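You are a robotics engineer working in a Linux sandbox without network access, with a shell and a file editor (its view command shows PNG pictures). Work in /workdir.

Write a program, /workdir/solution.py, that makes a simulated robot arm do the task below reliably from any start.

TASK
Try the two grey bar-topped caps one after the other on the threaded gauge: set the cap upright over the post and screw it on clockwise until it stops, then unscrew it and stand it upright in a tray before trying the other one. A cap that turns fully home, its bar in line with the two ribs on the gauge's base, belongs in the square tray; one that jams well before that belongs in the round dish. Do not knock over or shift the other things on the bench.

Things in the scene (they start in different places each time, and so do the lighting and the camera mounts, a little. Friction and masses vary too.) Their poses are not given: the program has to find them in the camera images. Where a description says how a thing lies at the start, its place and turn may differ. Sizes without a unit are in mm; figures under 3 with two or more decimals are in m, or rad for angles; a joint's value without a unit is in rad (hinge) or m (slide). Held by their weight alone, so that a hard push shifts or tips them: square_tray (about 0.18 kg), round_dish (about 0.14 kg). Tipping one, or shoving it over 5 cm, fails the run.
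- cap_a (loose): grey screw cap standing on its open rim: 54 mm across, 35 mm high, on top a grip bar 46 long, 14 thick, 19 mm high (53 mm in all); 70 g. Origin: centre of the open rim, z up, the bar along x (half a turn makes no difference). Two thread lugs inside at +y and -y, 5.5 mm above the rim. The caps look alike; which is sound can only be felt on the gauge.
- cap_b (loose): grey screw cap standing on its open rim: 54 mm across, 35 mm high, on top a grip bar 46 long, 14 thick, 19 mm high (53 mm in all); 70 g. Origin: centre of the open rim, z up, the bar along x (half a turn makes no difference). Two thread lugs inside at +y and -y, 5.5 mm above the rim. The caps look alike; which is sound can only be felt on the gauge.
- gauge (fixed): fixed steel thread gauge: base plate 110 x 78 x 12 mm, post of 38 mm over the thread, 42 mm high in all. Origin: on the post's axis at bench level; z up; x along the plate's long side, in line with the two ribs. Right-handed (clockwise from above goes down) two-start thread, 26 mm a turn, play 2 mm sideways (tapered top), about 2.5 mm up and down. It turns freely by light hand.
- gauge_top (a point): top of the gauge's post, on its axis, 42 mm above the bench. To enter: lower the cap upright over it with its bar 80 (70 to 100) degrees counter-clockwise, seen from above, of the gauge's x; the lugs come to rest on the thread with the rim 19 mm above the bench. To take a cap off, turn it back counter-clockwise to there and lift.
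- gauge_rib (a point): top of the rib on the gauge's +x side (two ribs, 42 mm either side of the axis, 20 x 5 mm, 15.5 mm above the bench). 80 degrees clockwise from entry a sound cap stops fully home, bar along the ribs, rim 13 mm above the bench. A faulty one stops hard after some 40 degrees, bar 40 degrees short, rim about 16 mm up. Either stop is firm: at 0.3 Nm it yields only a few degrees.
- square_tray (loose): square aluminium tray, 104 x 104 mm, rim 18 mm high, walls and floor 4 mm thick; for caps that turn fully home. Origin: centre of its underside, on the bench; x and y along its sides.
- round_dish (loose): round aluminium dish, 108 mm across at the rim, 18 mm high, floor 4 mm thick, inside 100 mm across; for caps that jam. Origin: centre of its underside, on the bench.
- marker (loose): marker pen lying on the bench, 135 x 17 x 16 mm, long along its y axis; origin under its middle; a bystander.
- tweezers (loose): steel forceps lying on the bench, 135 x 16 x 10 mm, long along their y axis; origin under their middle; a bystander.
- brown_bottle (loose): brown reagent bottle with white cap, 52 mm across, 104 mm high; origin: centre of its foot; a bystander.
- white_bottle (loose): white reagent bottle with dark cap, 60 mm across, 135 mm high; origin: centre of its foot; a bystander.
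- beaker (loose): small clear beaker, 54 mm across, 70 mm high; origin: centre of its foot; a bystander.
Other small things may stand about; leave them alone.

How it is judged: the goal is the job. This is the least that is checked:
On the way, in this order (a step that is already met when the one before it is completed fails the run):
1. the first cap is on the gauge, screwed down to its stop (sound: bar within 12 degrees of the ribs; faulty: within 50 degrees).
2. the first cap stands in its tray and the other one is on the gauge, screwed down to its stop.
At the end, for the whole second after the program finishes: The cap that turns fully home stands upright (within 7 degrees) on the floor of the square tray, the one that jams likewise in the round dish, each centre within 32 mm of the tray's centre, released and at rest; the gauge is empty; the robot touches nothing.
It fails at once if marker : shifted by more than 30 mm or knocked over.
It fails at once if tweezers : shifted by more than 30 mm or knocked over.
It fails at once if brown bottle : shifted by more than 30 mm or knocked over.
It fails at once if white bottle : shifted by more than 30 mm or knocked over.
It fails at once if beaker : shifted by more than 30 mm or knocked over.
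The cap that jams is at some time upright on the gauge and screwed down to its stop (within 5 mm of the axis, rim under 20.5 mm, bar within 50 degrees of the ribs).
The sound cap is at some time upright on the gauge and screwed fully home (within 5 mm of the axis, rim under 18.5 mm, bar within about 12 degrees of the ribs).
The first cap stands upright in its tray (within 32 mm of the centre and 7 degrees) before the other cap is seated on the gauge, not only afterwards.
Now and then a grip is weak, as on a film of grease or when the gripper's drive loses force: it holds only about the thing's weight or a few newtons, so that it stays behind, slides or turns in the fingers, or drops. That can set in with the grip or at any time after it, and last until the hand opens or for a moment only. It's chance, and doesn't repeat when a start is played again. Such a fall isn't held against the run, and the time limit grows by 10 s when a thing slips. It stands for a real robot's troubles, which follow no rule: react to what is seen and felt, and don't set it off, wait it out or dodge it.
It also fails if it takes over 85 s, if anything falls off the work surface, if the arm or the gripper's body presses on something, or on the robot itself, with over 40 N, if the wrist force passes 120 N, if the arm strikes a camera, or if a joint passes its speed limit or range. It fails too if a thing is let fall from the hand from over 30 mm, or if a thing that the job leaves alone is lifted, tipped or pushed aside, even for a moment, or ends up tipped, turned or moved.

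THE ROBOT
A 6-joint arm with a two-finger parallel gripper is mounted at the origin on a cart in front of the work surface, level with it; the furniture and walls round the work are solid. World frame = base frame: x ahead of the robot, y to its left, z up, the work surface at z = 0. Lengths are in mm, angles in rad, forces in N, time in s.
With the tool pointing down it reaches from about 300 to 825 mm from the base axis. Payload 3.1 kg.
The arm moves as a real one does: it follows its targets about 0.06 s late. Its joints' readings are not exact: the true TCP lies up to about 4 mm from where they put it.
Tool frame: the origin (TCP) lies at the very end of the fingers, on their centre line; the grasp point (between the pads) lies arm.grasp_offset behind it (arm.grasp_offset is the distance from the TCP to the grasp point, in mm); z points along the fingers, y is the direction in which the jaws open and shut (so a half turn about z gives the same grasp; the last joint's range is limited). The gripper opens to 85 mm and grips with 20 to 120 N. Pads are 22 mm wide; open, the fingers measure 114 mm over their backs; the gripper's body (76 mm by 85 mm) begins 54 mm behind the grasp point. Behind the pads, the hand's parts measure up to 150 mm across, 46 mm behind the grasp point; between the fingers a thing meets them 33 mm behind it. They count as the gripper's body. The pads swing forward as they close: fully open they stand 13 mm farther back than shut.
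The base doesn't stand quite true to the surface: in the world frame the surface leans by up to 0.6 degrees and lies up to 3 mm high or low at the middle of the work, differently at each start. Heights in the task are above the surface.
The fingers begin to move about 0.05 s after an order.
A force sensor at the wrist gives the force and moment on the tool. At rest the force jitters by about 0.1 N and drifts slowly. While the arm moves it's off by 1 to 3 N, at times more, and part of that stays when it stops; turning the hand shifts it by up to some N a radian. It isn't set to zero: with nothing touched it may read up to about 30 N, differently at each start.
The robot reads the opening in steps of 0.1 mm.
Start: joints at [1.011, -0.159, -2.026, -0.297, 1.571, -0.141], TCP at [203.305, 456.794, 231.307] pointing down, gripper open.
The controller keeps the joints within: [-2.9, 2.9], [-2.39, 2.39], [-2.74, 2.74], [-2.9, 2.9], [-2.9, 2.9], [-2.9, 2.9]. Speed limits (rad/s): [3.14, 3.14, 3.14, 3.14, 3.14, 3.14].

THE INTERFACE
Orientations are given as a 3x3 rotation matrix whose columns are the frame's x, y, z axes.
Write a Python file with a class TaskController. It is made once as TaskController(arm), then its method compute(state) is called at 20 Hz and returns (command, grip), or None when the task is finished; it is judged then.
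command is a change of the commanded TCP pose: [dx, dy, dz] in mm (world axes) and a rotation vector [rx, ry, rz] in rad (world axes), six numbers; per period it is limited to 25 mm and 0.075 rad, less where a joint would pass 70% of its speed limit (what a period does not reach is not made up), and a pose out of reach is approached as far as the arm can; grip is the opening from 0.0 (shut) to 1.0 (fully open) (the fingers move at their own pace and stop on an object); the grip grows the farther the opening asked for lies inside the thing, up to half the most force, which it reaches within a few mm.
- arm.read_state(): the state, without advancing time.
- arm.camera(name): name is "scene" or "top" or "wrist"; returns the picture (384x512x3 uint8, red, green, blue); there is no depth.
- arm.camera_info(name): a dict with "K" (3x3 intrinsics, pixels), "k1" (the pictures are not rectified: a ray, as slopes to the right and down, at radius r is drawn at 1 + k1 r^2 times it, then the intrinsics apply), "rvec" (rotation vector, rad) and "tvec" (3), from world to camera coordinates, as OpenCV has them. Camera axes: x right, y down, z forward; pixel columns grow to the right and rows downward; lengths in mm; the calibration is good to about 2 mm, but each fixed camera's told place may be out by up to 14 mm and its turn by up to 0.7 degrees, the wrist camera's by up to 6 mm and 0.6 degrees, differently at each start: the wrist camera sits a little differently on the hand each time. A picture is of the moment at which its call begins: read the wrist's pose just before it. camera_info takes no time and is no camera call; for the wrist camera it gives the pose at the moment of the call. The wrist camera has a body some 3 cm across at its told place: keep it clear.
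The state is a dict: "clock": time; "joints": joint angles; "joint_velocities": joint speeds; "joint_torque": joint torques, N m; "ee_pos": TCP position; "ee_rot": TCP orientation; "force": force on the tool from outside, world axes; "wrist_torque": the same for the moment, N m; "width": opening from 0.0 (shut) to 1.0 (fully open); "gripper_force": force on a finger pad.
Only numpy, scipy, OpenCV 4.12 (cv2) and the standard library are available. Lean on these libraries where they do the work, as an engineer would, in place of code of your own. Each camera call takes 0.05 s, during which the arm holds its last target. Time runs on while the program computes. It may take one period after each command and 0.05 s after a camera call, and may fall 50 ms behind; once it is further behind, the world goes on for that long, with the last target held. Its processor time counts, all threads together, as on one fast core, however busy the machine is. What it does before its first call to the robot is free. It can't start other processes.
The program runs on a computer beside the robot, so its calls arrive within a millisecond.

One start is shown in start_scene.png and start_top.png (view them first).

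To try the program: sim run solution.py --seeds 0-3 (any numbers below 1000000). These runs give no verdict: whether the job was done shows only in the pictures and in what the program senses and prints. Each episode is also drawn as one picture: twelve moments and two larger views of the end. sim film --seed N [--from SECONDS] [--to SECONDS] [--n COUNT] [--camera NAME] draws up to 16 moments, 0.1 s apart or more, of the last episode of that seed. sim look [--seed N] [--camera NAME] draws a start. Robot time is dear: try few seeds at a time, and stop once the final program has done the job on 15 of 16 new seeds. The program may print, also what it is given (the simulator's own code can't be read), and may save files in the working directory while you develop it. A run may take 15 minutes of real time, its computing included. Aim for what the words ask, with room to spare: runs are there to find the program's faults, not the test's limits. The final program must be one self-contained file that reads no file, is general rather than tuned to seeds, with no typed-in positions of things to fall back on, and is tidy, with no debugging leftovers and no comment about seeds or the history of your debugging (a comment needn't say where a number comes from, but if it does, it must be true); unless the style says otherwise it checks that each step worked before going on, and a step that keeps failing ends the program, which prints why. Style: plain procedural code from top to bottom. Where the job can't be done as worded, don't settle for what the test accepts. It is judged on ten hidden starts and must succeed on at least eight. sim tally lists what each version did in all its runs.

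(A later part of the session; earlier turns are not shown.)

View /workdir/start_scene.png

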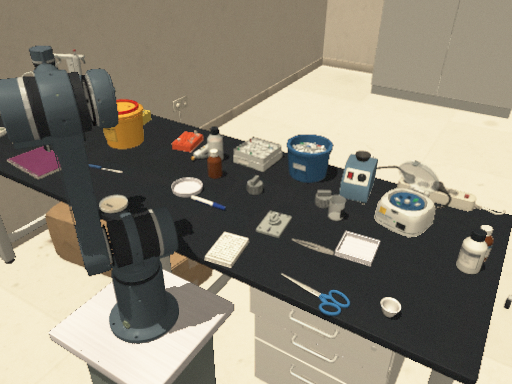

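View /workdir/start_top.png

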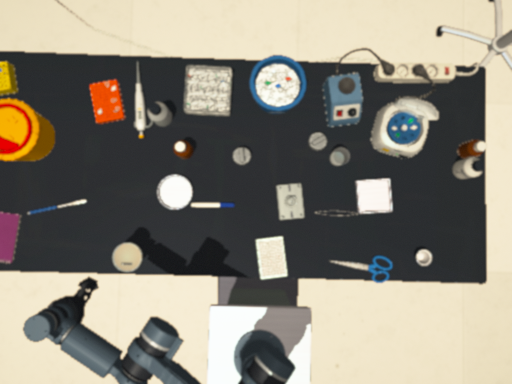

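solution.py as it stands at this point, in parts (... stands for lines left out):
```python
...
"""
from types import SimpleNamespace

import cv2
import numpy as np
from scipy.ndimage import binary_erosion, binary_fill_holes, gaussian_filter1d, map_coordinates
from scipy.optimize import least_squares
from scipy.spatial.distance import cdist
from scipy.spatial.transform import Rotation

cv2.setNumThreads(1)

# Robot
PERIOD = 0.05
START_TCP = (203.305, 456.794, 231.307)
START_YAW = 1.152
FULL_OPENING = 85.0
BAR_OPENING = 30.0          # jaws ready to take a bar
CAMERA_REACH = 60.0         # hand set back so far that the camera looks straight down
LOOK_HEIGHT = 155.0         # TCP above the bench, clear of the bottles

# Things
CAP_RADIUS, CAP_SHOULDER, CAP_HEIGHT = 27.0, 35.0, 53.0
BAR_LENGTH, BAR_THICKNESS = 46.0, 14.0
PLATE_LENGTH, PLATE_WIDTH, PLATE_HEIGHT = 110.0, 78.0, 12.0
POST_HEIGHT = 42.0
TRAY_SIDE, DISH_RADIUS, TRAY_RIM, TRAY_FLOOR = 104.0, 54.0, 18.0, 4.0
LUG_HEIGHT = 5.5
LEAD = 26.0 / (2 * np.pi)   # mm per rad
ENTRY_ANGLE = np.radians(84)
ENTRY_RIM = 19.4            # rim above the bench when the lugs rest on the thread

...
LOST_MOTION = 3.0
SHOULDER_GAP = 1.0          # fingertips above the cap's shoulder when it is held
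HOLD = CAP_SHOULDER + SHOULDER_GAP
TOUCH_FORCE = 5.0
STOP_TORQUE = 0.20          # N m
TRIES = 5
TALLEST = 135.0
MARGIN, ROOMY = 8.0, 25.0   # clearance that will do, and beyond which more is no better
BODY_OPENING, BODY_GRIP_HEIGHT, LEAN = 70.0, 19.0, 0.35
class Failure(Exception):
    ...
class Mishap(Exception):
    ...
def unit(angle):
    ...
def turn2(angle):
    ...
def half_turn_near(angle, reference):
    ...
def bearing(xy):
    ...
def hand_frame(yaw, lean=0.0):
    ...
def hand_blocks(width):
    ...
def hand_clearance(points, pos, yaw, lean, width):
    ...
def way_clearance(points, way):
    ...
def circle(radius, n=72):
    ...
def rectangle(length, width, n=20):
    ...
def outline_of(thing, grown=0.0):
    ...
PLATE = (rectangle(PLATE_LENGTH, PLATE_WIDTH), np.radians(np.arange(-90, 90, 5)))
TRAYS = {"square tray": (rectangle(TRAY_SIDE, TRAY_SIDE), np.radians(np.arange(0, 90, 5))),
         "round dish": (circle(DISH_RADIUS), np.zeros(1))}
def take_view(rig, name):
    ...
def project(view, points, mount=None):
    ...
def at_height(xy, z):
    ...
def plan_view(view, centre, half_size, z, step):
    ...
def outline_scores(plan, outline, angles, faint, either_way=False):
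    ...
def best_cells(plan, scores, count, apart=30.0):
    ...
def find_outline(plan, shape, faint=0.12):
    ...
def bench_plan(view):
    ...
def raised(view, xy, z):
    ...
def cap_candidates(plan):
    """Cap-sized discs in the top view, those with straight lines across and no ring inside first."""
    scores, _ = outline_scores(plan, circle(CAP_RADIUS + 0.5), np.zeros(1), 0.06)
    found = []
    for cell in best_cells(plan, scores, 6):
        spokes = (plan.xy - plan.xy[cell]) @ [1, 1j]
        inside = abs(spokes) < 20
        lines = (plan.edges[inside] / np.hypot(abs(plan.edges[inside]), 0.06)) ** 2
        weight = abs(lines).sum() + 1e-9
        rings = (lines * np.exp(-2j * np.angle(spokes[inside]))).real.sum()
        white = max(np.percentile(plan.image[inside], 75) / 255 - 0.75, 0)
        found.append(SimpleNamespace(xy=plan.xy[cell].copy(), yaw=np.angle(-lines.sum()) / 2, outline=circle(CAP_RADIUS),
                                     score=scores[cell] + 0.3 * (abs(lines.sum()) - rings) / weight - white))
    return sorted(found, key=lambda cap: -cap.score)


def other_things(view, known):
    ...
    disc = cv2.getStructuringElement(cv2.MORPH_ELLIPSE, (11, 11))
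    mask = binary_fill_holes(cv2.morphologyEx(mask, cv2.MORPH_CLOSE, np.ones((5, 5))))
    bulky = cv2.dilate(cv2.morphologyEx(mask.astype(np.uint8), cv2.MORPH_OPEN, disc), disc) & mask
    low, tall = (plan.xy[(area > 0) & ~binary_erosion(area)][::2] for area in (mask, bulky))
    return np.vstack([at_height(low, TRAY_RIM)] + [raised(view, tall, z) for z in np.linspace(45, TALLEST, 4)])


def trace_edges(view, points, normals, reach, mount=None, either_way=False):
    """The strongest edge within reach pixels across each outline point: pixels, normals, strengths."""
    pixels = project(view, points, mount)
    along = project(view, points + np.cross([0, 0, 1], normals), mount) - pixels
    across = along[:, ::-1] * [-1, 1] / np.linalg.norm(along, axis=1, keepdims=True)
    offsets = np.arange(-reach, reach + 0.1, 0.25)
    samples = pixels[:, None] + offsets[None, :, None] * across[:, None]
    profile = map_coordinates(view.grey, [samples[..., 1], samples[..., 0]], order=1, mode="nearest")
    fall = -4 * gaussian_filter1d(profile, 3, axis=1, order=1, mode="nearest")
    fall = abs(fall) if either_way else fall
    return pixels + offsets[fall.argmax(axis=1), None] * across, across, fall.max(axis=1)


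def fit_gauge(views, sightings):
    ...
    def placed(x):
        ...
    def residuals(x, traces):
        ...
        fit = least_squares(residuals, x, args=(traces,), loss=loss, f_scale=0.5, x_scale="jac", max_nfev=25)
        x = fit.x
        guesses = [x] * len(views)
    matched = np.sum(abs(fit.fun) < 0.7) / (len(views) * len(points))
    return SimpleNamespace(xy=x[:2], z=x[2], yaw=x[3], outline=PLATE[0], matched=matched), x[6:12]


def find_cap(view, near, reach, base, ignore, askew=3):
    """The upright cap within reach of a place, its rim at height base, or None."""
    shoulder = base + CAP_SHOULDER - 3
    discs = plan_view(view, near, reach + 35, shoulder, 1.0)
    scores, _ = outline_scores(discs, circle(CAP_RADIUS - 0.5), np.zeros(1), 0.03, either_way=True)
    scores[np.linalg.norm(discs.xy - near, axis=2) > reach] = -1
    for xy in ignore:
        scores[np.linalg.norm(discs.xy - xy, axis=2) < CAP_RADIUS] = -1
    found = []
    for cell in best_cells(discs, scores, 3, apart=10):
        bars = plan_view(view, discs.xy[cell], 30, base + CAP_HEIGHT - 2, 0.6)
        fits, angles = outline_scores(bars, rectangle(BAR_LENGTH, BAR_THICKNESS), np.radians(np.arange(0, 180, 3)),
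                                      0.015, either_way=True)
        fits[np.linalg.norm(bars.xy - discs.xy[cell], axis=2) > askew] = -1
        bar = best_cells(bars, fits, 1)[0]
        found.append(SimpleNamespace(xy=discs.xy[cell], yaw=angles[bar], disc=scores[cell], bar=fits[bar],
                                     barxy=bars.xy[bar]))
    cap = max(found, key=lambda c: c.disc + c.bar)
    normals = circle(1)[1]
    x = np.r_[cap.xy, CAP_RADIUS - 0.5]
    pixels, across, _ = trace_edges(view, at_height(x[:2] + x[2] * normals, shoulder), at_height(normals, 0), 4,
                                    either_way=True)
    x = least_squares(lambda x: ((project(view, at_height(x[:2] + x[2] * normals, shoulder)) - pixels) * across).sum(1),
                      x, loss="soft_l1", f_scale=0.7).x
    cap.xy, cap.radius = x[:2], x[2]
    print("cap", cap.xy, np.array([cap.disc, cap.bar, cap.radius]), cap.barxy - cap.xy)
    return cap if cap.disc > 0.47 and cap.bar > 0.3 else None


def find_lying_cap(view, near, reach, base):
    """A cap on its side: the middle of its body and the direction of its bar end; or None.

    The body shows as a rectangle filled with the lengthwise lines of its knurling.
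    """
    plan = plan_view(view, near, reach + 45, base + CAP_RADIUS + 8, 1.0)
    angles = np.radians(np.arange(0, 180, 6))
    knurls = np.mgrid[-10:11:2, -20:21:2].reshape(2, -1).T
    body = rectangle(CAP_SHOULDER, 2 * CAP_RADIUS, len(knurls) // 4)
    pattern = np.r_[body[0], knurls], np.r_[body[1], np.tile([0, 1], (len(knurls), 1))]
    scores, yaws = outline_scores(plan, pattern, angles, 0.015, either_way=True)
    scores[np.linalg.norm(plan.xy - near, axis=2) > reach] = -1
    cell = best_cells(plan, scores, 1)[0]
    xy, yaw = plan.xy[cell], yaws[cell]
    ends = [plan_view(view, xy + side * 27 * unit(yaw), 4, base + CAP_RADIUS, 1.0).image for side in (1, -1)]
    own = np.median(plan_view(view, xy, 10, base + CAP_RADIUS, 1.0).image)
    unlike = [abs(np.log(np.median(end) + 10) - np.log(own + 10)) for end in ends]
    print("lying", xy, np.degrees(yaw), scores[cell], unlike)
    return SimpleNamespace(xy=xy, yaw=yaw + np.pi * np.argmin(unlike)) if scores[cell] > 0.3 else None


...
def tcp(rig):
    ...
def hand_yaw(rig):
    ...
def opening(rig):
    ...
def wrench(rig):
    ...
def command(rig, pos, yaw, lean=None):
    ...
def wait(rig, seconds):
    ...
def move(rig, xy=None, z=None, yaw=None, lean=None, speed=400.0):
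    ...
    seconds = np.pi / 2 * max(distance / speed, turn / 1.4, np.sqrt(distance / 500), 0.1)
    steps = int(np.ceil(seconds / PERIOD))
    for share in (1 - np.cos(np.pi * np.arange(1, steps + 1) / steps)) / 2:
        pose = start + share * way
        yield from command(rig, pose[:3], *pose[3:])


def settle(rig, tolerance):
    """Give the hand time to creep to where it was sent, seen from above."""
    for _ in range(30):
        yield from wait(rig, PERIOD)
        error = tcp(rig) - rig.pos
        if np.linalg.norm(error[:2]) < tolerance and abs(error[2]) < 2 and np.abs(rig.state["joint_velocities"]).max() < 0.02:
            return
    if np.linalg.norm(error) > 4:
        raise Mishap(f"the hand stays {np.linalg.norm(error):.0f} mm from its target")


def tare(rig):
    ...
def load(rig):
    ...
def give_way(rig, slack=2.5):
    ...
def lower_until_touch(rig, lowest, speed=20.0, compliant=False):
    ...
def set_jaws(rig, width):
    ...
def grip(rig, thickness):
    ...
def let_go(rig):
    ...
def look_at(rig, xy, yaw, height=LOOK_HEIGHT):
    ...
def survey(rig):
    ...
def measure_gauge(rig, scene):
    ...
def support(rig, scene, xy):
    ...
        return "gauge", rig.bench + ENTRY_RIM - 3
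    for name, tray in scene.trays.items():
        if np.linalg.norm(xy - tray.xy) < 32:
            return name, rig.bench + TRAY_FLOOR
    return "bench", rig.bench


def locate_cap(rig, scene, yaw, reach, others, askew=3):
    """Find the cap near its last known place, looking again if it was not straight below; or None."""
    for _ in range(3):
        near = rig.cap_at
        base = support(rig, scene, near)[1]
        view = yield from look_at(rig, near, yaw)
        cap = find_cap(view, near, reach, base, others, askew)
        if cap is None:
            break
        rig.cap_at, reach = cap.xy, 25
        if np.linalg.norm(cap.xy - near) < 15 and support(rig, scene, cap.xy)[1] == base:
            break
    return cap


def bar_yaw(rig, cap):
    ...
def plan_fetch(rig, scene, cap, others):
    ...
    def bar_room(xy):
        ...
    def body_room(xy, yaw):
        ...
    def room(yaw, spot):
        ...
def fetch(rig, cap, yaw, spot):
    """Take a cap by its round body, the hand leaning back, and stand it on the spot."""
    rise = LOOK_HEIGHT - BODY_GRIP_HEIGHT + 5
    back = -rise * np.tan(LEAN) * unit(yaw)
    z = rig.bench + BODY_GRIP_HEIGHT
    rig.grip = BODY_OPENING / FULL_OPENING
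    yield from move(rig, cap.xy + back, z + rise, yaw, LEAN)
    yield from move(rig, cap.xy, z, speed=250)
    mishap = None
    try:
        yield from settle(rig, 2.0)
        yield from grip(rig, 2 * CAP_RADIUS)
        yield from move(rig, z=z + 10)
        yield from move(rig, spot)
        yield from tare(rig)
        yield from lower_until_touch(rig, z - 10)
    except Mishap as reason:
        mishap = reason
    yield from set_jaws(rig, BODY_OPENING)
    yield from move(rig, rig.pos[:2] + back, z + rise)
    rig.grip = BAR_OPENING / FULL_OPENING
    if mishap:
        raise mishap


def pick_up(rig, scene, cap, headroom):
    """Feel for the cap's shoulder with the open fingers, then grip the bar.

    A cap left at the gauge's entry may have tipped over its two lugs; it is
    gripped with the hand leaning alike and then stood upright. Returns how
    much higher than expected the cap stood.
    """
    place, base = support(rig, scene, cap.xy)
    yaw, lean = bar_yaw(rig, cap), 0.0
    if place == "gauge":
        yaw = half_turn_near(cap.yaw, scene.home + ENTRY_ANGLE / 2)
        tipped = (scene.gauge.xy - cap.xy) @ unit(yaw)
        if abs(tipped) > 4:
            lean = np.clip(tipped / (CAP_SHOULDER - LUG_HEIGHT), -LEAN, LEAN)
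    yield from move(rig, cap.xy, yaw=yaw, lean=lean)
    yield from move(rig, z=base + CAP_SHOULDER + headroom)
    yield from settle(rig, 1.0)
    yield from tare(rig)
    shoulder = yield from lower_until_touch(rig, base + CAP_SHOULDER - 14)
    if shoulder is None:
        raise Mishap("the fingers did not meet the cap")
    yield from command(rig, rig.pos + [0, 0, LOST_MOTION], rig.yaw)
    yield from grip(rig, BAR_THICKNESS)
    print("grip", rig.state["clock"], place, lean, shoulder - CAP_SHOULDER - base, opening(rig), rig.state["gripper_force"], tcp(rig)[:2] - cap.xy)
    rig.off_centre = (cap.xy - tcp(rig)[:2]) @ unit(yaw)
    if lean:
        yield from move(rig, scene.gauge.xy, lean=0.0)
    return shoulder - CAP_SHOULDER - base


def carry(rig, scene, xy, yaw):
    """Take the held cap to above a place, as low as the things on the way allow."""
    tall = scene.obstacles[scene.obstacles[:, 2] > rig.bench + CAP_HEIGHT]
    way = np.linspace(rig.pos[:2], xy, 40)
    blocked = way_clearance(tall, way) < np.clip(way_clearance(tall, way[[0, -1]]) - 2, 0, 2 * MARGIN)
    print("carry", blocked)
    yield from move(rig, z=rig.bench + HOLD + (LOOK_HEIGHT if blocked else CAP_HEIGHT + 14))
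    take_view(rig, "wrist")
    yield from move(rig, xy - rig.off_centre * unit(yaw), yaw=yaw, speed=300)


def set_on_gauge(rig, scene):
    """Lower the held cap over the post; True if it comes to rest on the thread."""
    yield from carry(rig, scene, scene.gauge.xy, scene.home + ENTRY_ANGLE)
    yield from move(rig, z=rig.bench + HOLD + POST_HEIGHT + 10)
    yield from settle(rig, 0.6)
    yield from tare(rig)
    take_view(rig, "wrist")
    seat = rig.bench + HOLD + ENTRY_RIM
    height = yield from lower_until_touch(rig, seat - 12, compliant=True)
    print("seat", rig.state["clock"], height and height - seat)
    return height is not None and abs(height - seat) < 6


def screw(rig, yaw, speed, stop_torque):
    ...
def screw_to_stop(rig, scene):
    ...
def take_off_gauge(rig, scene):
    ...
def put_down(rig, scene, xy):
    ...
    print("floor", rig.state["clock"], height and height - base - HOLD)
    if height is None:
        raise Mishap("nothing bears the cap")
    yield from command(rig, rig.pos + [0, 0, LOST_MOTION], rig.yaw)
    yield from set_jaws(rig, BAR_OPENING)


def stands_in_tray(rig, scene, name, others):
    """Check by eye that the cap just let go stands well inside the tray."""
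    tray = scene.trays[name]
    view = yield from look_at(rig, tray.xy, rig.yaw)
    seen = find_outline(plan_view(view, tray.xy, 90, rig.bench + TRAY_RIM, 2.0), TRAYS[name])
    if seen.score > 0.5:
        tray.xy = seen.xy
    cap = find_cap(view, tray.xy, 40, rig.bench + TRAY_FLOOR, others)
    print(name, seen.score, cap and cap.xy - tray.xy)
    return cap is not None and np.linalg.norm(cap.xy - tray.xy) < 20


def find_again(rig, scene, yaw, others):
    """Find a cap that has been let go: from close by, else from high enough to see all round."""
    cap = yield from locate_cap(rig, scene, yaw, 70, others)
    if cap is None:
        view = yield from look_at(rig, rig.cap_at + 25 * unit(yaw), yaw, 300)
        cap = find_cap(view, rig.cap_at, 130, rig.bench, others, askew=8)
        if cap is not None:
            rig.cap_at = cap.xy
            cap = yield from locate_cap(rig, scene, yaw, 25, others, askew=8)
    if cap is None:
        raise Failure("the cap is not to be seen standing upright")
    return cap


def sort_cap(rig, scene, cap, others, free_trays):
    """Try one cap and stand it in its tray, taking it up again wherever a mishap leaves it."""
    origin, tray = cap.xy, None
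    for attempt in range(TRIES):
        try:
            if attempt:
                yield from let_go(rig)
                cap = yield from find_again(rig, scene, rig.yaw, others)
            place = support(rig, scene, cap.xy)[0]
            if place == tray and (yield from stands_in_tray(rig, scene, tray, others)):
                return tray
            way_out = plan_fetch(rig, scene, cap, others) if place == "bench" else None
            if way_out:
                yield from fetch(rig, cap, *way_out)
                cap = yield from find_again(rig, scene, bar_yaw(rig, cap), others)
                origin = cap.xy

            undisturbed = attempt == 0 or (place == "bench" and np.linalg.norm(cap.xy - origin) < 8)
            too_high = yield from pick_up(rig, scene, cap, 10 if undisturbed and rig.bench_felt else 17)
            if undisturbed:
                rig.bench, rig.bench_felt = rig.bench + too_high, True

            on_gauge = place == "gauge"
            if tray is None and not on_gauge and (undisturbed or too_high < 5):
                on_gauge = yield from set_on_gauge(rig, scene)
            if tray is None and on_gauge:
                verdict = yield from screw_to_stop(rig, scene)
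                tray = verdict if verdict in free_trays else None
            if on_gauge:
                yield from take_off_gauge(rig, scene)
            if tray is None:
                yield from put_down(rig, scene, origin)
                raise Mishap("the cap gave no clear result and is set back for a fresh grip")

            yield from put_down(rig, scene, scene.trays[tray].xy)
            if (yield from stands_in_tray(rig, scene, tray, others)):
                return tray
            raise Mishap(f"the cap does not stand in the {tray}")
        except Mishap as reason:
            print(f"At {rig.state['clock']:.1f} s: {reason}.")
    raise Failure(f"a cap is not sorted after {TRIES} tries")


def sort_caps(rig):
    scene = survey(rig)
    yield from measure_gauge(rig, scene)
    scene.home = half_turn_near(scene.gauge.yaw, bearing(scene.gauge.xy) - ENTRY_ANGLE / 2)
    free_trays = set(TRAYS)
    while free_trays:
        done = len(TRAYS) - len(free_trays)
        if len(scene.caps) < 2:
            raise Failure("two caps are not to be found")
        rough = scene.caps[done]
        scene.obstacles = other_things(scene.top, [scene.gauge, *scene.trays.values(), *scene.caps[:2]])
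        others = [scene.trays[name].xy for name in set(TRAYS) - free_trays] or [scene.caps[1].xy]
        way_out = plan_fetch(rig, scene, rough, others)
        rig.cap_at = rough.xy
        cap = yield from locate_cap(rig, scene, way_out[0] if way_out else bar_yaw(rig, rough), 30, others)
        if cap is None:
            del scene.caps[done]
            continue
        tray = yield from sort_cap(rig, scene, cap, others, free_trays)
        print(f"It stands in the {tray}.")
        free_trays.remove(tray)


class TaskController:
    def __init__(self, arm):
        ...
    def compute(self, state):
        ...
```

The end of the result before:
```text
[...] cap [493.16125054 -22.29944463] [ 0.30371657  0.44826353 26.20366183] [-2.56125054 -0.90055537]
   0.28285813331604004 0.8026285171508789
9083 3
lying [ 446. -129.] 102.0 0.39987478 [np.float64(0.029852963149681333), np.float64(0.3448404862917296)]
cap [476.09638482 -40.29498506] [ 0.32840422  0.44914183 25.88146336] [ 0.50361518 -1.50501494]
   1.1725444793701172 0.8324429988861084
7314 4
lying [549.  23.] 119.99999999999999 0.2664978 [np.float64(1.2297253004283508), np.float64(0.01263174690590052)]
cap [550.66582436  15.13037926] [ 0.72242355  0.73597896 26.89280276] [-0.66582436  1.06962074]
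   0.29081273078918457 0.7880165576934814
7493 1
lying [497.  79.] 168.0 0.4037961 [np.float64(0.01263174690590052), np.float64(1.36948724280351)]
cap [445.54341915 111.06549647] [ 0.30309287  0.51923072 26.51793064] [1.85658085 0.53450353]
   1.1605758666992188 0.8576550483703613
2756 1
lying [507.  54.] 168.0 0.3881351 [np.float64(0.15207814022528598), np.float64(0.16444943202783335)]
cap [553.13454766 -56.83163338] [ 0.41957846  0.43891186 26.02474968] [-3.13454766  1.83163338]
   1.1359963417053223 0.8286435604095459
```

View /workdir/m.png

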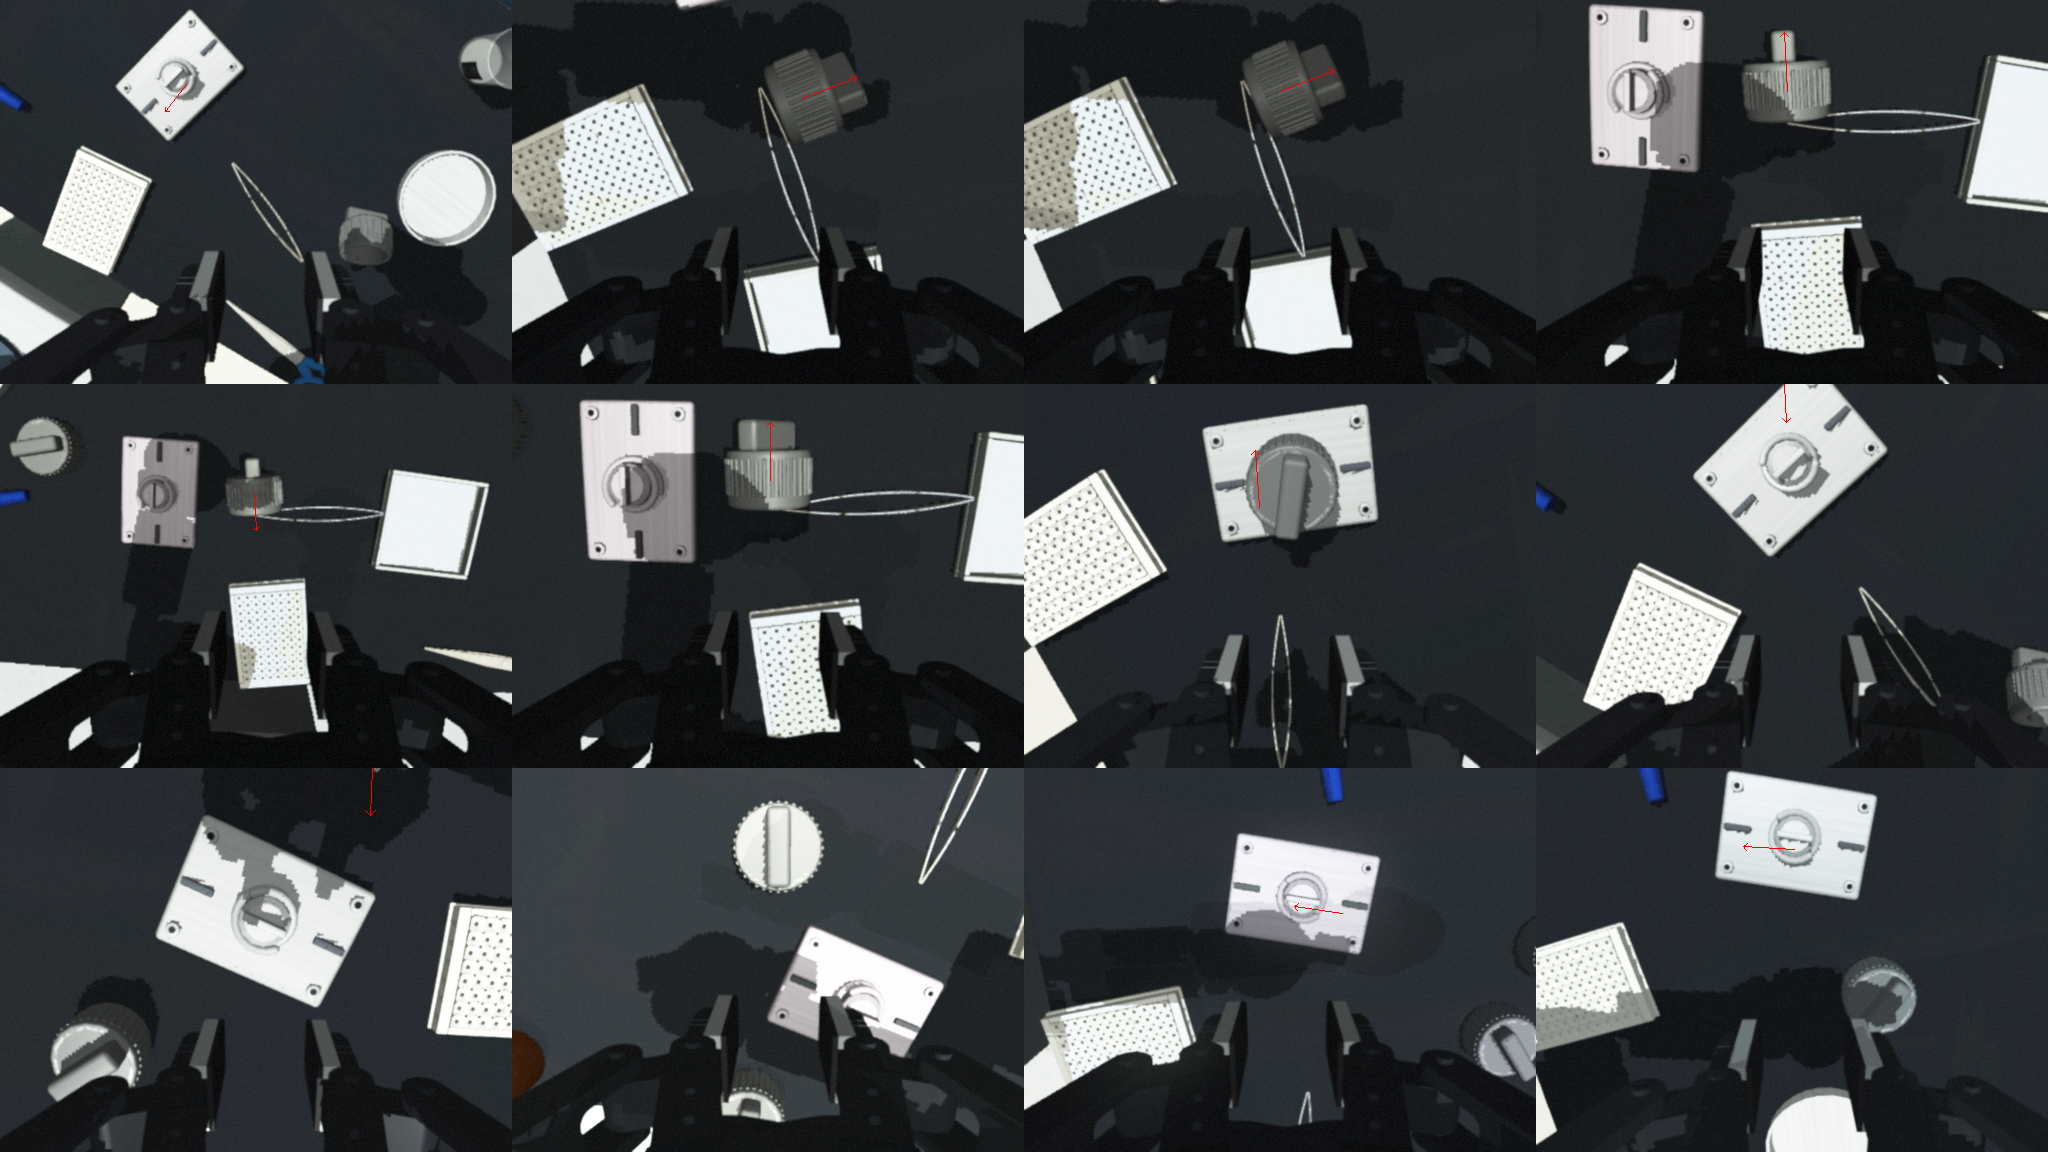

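```bash
cd /workdir; python3 - <<'E'
s=open('solution.py').read()
def sub(a,b,new):
    global s
    i=s.index(a);j=s.index(b,i);s=s[:i]+new+s[j:]
def rep(a,b):
    global s
    assert a in s,a
    s=s.replace(a,b)
rep("if scores[cell] > 0.3 else None","if scores[cell] > 0.52 else None")
sub("def move(","def settle",'''def bowed(start, goal, bow, shares):
    """Points of a way from start to goal whose middle lies bow to the left of the straight line."""
    left = unit(bearing(goal - start) + np.pi / 2)
    return start + np.outer(shares, goal - start) + np.outer(bow * np.sin(np.pi * shares), left)


def move(rig, xy=None, z=None, yaw=None, lean=None, speed=400.0, bow=0.0):
    """A smooth move at no more than the given speed; what is not named stays as it is."""
    start = np.r_[rig.pos, rig.yaw, rig.lean]
    goal = start.copy()
    for part, value in ((slice(0, 2), xy), (2, z), (3, yaw), (4, lean)):
        if value is not None:
            goal[part] = value
    way = goal - start
    distance = np.linalg.norm([*way[:3], 2 * bow])
    turn = np.hypot(max(abs(way[3]), abs(way[3] - bearing(goal) + bearing(start))), 1.5 * way[4])
    seconds = np.pi / 2 * max(distance / speed, turn / 1.4, np.sqrt((distance + 4 * abs(bow)) / 500), 0.1)
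    steps = int(np.ceil(seconds / PERIOD))
    shares = (1 - np.cos(np.pi * np.arange(1, steps + 1) / steps)) / 2
    poses = start + np.outer(shares, way)
    poses[:, :2] = bowed(start[:2], goal[:2], bow, shares)
    for pose in poses:
        yield from command(rig, pose[:3], *pose[3:])


''')
sub("def locate_cap","def pick_up",'''def things_round(rig, scene):
    """Points on everything on the bench but the cap in work."""
    return np.vstack([scene.obstacles, at_height(outline_of(scene.gauge), rig.bench + TRAY_RIM),
                      at_height(scene.gauge.xy + circle(POST_RADIUS)[0], rig.bench + POST_HEIGHT),
                      at_height(scene.other_cap + circle(CAP_RADIUS)[0], rig.bench + CAP_HEIGHT),
                      *(at_height(outline_of(tray), rig.bench + TRAY_RIM) for tray in scene.trays.values())])


def locate_cap(rig, scene, yaw, reach, may_lie=False):
    """Find the cap near its last known place, looking again if it was not straight below; or None."""
    for _ in range(3):
        near = rig.cap_at
        base = support(rig, scene, near)[1]
        view = yield from look_at(rig, near, yaw)
        cap = find_cap(view, near, reach, base, scene.other_cap)
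        if cap is None and may_lie:
            cap = find_lying_cap(view, near, reach, base)
        if cap is None:
            break
        rig.cap_at, reach = cap.xy, 25
        if np.linalg.norm(cap.xy - near) < 15 and support(rig, scene, cap.xy)[1] == base:
            break
    return cap


def find_again(rig, scene, yaw):
    """Find a cap that has been let go; if it is not close by, the top camera shows where it went."""
    cap = yield from locate_cap(rig, scene, yaw, 70, may_lie=True)
    if cap is None:
        yield from move(rig, START_TCP[:2], START_TCP[2], START_YAW)
        yield from wait(rig, 0.2)
        rig.cap_at = newcomer(scene.top, take_view(rig, "top"), [cap.xy for cap in scene.caps[:2]], scene.other_cap)
        cap = yield from locate_cap(rig, scene, bearing(rig.cap_at), 35, may_lie=True)
    if cap is None:
        raise Failure("the cap is not to be seen, neither upright nor on its side")
    return cap


def bar_yaw(rig, cap):
    """The yaw at which to grip a bar: the one nearer the hand's, as far as the wrist allows."""
    return half_turn_near(cap.yaw, np.clip(rig.yaw, bearing(cap.xy) - 0.6, bearing(cap.xy) + 0.6))


def plan_shift(rig, scene, cap):
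    """How to move a cap that lies, or whose bar the hand has no room to grip; None if there is no need.

    The plan is the hand's yaw, its lean when it grips the cap's round body and
    when it lets go, and the spot where it does so, chosen for the most room.
    """
    def bar_room(xy):
        pos = np.r_[xy, rig.bench + CAP_SHOULDER]
        return hand_clearance(scene.obstacles, pos, half_turn_near(cap.yaw, bearing(xy)), 0, BAR_OPENING)

    def body_room(xy, yaw, lean):
        return hand_clearance(points, np.r_[xy, rig.bench + BODY_GRIP_HEIGHT], yaw, lean, BODY_OPENING)

    def room(plan):
        yaw, lean_in, lean_out, spot = plan
        way = np.linspace(cap.xy, spot, 5)[1:]
        return min(way_clearance(points, way[-1:] if cap.lying else way), bar_room(spot), body_room(spot, yaw, lean_out),
                   body_room(way[1], yaw, (lean_in + lean_out) / 2), ROOMY if cap.lying else body_room(cap.xy, yaw, lean_in))

    if not cap.lying and bar_room(cap.xy) >= MARGIN:
        return None
    points = things_round(rig, scene)
    points = points[np.linalg.norm(points[:, :2] - cap.xy, axis=1) < 300]
    spots = [cap.xy + step for distance in (40, 60, 85) for step in circle(distance, 16)[0]]
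    spots = [spot for spot in spots if bar_room(spot) >= MARGIN and way_clearance(points, [spot]) >= MARGIN] or [cap.xy]
    if cap.lying:
        yaw = half_turn_near(cap.yaw, bearing(cap.xy))
        lean = -RIGHTING_LEAN * np.cos(yaw - cap.yaw)
        return max(((yaw, lean, -lean, spot) for spot in spots), key=room)
    yaws = sorted(bearing(cap.xy) + np.radians(np.arange(-135, 136, 15)), key=lambda yaw: -body_room(cap.xy, yaw, LEAN))
    best = max(((yaw, LEAN, LEAN, spot) for yaw in yaws[:3] for spot in spots), key=room)
    print("fetch", bar_room(cap.xy), room(best))
    return best if room(best) > bar_room(cap.xy) else None


def shift_cap(rig, scene, cap, yaw, lean_in, lean_out, spot):
    """Take a cap by its round body and stand it on the spot; swinging the hand over rights a lying one."""
    def behind(xy, lean):
        return xy - rise * np.tan(lean) * unit(yaw)

    z = support(rig, scene, cap.xy)[1] + BODY_GRIP_HEIGHT + (3 if cap.lying else 0)
    rise = rig.bench + LOOK_HEIGHT - z
    xy = cap.xy + (3 * np.sign(lean_in) * unit(yaw) if cap.lying else 0)
    rig.grip = BODY_OPENING / FULL_OPENING
    yield from move(rig, behind(xy, lean_in), z + rise, yaw, lean_in)
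    yield from move(rig, xy, z, speed=250)
    mishap = None
    try:
        yield from settle(rig, 2.0)
        yield from grip(rig, 2 * CAP_RADIUS)
        print("body", rig.state["clock"], opening(rig))
        yield from move(rig, z=z + (32 if cap.lying else 10))
        yield from move(rig, spot, lean=lean_out)
        yield from move(rig, z=z + 10)
        yield from tare(rig)
        height = yield from lower_until_touch(rig, z - 16)
        print("set", rig.state["clock"], height)
    except Mishap as reason:
        mishap = reason
    yield from set_jaws(rig, BODY_OPENING)
    yield from move(rig, behind(rig.pos[:2], rig.lean), z + rise)
    rig.grip = BAR_OPENING / FULL_OPENING
    if mishap:
        raise mishap


''')
sub("def carry","def set_on_gauge",'''def carry(rig, scene, xy, yaw):
    """Take the held cap to above a place: low, round tall things, and over bare bench where possible."""
    goal = xy - rig.off_centre * unit(yaw)
    points = things_round(rig, scene)
    tall = points[points[:, 2] > rig.bench + CARRY_RIM]
    enough = np.clip(way_clearance(tall, [rig.pos[:2], goal]) - 2, 0, 2 * MARGIN)
    nearest = cKDTree(points[:, :2])
    costs = {}
    for bow in range(-90, 91, 15):
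        way = bowed(rig.pos[:2], goal, bow, np.linspace(0, 1, 60))
        if way_clearance(tall, way) >= enough and np.linalg.norm(way, axis=1).min() > NEAREST_REACH:
            over_things = nearest.query(way[1:])[0] < CAP_RADIUS + 4
            costs[bow] = np.linalg.norm(np.diff(way, axis=0), axis=1) @ (1 + 3 * over_things)
    print("carry", min(costs, key=costs.get, default=None))
    yield from move(rig, z=rig.bench + HOLD + (CARRY_RIM if costs else LOOK_HEIGHT))
    yield from move(rig, goal, yaw=yaw, speed=280, bow=min(costs, key=costs.get, default=0))


''')
sub("def find_again(rig, scene, yaw, others)","def sort_cap(","")
rep("from scipy.spatial.distance","from scipy.spatial import cKDTree\nfrom scipy.spatial.distance")
rep("POST_HEIGHT = 42.0","POST_RADIUS, POST_HEIGHT = 19.0, 42.0")
rep("TRIES = 5","TRIES = 5\nCARRY_RIM = 63.0\nRIGHTING_LEAN = 0.7\nNEAREST_REACH = 340.0")
rep("def trace_edges",'''def newcomer(before, after, left_places, ignore):
    """Where the top camera sees a cap-sized thing that was not there before."""
    plans = [bench_plan(SimpleNamespace(**{**vars(before), "image": view.image})) for view in (before, after)]
    xy, change = plans[0].xy, (plans[1].image.astype(np.float32) - plans[0].image).mean(axis=2)
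    for place in left_places:
        change[(np.linalg.norm(xy - place, axis=2) < CAP_RADIUS + 12) & (change < 0)] = 0
    change[np.linalg.norm(xy - ignore, axis=2) < CAP_RADIUS + 20] = 0
    change = cv2.GaussianBlur(np.minimum(abs(change), 70), (0, 0), 15 / plans[0].step)
    return xy[best_cells(plans[0], change, 1)[0]]


def trace_edges''')
rep("ignore, askew=3):","ignore):");rep("> askew]","> 3]")
rep('''    for xy in ignore:
        scores[np.linalg.norm(discs.xy - xy, axis=2) < CAP_RADIUS] = -1''','''    scores[np.linalg.norm(discs.xy - ignore, axis=2) < CAP_RADIUS] = -1''')
rep("barxy=bars.xy[bar]))","barxy=bars.xy[bar], lying=False))")
rep("yaw=yaw + np.pi * np.argmin(unlike))","yaw=yaw + np.pi * np.argmin(unlike), lying=True)")
rep("outline=circle(CAP_RADIUS),","outline=circle(CAP_RADIUS), lying=False,")
rep("TRAY_FLOOR, others)","TRAY_FLOOR, scene.other_cap)")
sub("            if attempt:\n","            undisturbed =",'''            if attempt:
                yield from let_go(rig)
                cap = yield from find_again(rig, scene, rig.yaw)
            place = support(rig, scene, cap.xy)[0]
            if place == tray and (yield from stands_in_tray(rig, scene, tray)):
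                return tray
            shift = plan_shift(rig, scene, cap) if place == "bench" or cap.lying else None
            if shift:
                yield from shift_cap(rig, scene, cap, *shift)
                cap = yield from find_again(rig, scene, bar_yaw(rig, cap))
                if cap.lying:
                    raise Mishap("the cap lies on its side")
                place, origin = support(rig, scene, cap.xy)[0], cap.xy

''')
s=s.replace(", others, free_trays",", free_trays").replace("tray, others)","tray)").replace("name, others)","name)")
sub("        others = [scene.trays","        rig.cap_at = rough",'''        shift = plan_shift(rig, scene, rough)
''')
rep("        scene.obstacles = other_things(","        if not done:\n            scene.other_cap = scene.caps[1].xy\n        scene.obstacles = other_things(")
rep("way_out[0] if way_out else bar_yaw(rig, rough), 30, others)","shift[0] if shift else bar_yaw(rig, rough), 30)")
rep("        free_trays.remove(tray)\n","        free_trays.remove(tray)\n        scene.other_cap = scene.trays[tray].xy\n")
rep('    yield from tare(rig)\n    take_view(rig, "wrist")\n','    yield from tare(rig)\n')
open('solution.py','w').write(s)
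E
grep -n "others" solution.py
(cat solution.py wrap.py; sed "s/__PLAN__/[('put_down',6,150)]/" inj.py) > dev1.py; sim run dev1.py --seeds 2,5,6,7
```

```text
seed 2: ran (57.95 s, 2.5 s of it while the program computed)
  peaks (forces smoothed over 0.04 s; joint_speed as a share of its limit): {'wrist_N': 12.93, 'joint_speed': 0.44}
  printed:
    TAG 9083
    gauge [484.17 -31.05] -6.6 1.0291666666666666 [-1.95 -4.25 -0.21 -0.   -0.   -0.  ]
    cap [ 528.86 -194.5 ] [ 0.75  0.69 27.26] [ 0.49 -0.86]
    grip 12.6083 bench 0.0 3.4238210766308104 12.485245901639344 60.903226882292074 [-0.09  1.31]
    carry 15
    seat 18.1083 0.6416187677857366
    The cap stops 36 degrees short of the ribs. 20.0083 [-2.65  0.1   4.4   0.12  0.43  0.31]
    carry -30
    INJECT put_down 22.9583 [ 478.99 -118.84   98.57] 236.39653537905087
    At 23.1 s: the jaws went from 12.5 to 16.7 mm.
    cap [ 478.46 -152.58] [ 0.88  0.88 26.81] [0.82 1.32]
    cap [ 478.63 -152.5 ] [ 0.85  0.83 26.71] [0.43 0.52]
    grip 29.5417 bench 0.0 0.43081526388047564 12.485245901639344 61.20945453643799 [-0.56  0.55]
    carry 30
    floor 33.0417 -0.678158678220548
    cap [ 544.59 -337.78] [ 0.81  0.77 26.31] [-0.02 -0.36]
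    round dish 0.9801802 [0.42 0.76]
    It stands in the round dish.
    cap [565.93  73.38] [ 0.87  0.83 26.8 ] [0.28 0.93]
    grip 40.1917 bench 0.0 1.9470405659929142 12.485245901639344 61.24065073201848 [-0.53 -1.22]
    carry -15
    seat 44.5417 -1.2953849895128684
    The cap stops -2 degrees short of the ribs. 47.9417 [-2.07  4.35  4.44  0.97  0.18  0.35]
    carry -15
    floor 54.4417 1.3879867395011942
    cap [384.55 287.86] [ 0.76  0.8  26.55] [ 0.62 -1.31]
    square tray 0.96184367 [-1.62  0.91]
    It stands in the square tray.
seed 5: ran (71.21 s, 2.76 s of it while the program computed)
  peaks (forces smoothed over 0.04 s; joint_speed as a share of its limit): {'wrist_N': 13.02, 'joint_speed': 0.45}
  printed:
    TAG 7314
    gauge [456.85  95.78] -5.0 1.0166666666666666 [-2.3   5.41  0.2   0.   -0.    0.  ]
    cap [550.64  14.96] [ 0.7   0.76 27.03] [-0.64  0.96]
    grip 11.8167 bench 0.0 2.9491876723411172 12.485245901639344 61.441580599675945 [-0.7   0.46]
    carry 30
    At 12.1 s: the jaws went from 12.5 to 8.8 mm.
    cap [546.48  15.09] [ 0.72  0.69 26.72] [-0.74 -0.31]
    grip 17.4167 bench 0.0 0.005469304986391421 12.485245901639344 61.4705893900999 [-0.7   0.26]
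    carry 30
    seat 23.2667 0.4130791855078684
    The cap stops -4 degrees short of the ribs. 26.7667 [-2.02 -0.06  5.43 -0.07  0.53  0.43]
    carry 60
    INJECT put_down 30.3667 [493.42  30.28  98.21] 234.00440701972005
    At 30.5 s: the jaws went from 12.5 to 16.7 mm.
    cap [489.77  79.3 ] [ 0.29  0.41 25.96] [ 0.16 -2.63]
    lying [486.93  82.07] 72.0 0.34113333 [np.float64(0.0), np.float64(0.6616485135005741)]
    cap [555.07 -42.35] [ 0.72  0.75 26.32] [ 0.73 -0.75]
    grip 43.0667 bench 0.0 -0.4447464027959711 12.485245901639344 61.5401720587397 [-0.64  0.82]
    carry 15
    floor 46.5667 -1.5088491308897929
    cap [ 441.9  -185.19] [ 0.82  0.81 26.99] [-0.85 -1.93]
    square tray 0.7221144 [0.05 5.53]
    It stands in the square tray.
    cap [497.37 205.74] [ 0.79  0.7  26.81] [2.14 0.24]
    grip 53.5833 bench 0.0 1.7159430378052818 12.485245901639344 61.50841624603345 [-1.1   0.65]
    carry -15
    seat 59.9833 -1.3715261454225285
    The cap stops 37 degrees short of the ribs. 61.8333 [-1.65  0.23  4.35 -0.03  0.38  0.28]
    carry 30
    floor 67.6833 0.6576024622688053
    cap [589.76 301.11] [ 0.79  0.81 26.73] [-1.6   1.57]
    round dish 0.8909028 [2.4  2.83]
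    It stands in the round dish.
seed 6: ran (60.6 s, 2.75 s of it while the program computed)
  peaks (forces smoothed over 0.04 s; joint_speed as a share of its limit): {'wrist_N': 9.04, 'joint_speed': 0.44}
  printed:
    TAG 7557
    gauge [458.95  91.89] 4.4 1.0208333333333333 [-2.93  0.79  0.1   0.    0.    0.  ]
    cap [ 593.59 -159.67] [ 0.7   0.62 27.22] [-1.54  0.24]
    grip 12.95 bench 0.0 -3.6559232390814067 12.485245901639344 61.5076982247524 [-0.13  0.59]
    carry -15
    seat 20.0 0.9389309496848384
    The cap stops -5 degrees short of the ribs. 23.55 [-0.49 -1.36  3.96 -0.15  0.26  0.34]
    carry -45
    INJECT put_down 27.15 [486.53 162.33 100.73] 227.6685864097716
    At 27.2 s: the jaws went from 12.5 to 16.7 mm.
    cap [535.2  220.56] [ 0.49  0.55 27.  ] [-2.48 -1.52]
    cap [533.24 219.27] [ 0.82  0.86 27.58] [1.16 0.28]
    grip 34.0917 bench 0.0 1.1151971655335018 12.485245901639344 61.184502840042114 [-0.44 -0.86]
    carry -60
    floor 37.7917 2.063992817073135
    cap [439.58 408.8 ] [ 0.77  0.84 27.52] [ 0.27 -1.01]
    square tray 0.61817145 [-5.87  5.41]
    It stands in the square tray.
    cap [650.94  16.68] [ 0.76  0.81 27.08] [0.87 0.2 ]
    grip 45.1833 bench 0.0 -0.22175796659759328 12.485245901639344 61.37776027084328 [ 0.24 -0.16]
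    carry -30
    seat 49.6333 1.3219416808737137
    The cap stops 35 degrees short of the ribs. 51.5833 [-3.03 -0.59  5.13 -0.07  0.73  0.29]
    carry -15
    floor 57.0333 1.3772513718893933
    cap [ 459.14 -195.44] [ 0.8   0.81 27.53] [ 0.21 -1.38]
    round dish 0.55489194 [2.19 6.18]
    It stands in the round dish.
seed 7: ran (66.14 s, 2.84 s of it while the program computed)
  peaks (forces smoothed over 0.04 s; joint_speed as a share of its limit): {'wrist_N': 10.89, 'joint_speed': 0.44}
  printed:
    TAG 8044
    gauge [551.48  28.6 ] -2.2 1.0333333333333334 [ 1.12  0.74  0.19  0.   -0.   -0.  ]
    fetch -1.955853265379524 24.471590662166786
    cap [649.74 194.57] [ 0.85  0.79 26.76] [0.48 1.12]
    fetch 0.7047858979611945 24.63344968829063
    body 14.5833 49.8135831381733
    set 16.3333 16.95528421561738
    cap [621.96 169.02] [ 0.81  0.75 26.74] [-1.64  0.42]
    grip 21.65 bench 0.0 3.919413838101212 12.485245901639344 61.96371566707967 [ 0.36 -0.54]
    carry -15
    seat 25.85 -1.991668776895935
    The cap stops -4 degrees short of the ribs. 29.35 [-0.54 -1.7   2.55 -0.26  0.11  0.37]
    carry -30
    INJECT put_down 33.0 [573.25 105.7  102.53] 248.404379191916
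    At 33.1 s: the jaws went from 12.5 to 16.7 mm.
    cap [567.03 146.48] [ 0.77  0.78 27.07] [-1.34 -1.85]
    cap [566.55 145.67] [ 0.77  0.78 26.6 ] [1.08 1.61]
    grip 39.9417 bench 0.0 -0.37092366278424294 12.485245901639344 61.67288238393667 [-0.44 -0.16]
    carry -15
    floor 43.1417 0.5564385372185185
    cap [541.65 273.17] [ 0.81  0.81 27.17] [ 0.13 -1.37]
    square tray 0.9076116 [ 0.67 -2.43]
    It stands in the square tray.
    cap [ 664.38 -104.15] [ 0.7   0.61 27.03] [-1.27  0.94]
    grip 50.5583 bench 0.0 -1.9993373645733854 12.485245901639344 61.88489128835499 [-0.19 -1.76]
    carry 45
    seat 54.8583 -0.021752288147943943
    The cap stops 36 degrees short of the ribs. 56.7583 [-2.4   1.63  2.13  0.39  0.43  0.25]
    carry 15
    floor 62.5583 -2.296941844102527
    cap [ 458.72 -276.39] [ 0.83  0.68 26.99] [-0.34 -1.81]
    round dish 0.97505903 [ 1.74 -1.99]
    It stands in the round dish.
seed 2 drawn, picture: /workdir/pics/film_28_2.png
seed 5 drawn, picture: /workdir/pics/film_28_5.png
seed 6 drawn, picture: /workdir/pics/film_28_6.png
seed 7 drawn, picture: /workdir/pics/film_28_7.png
4 run
```

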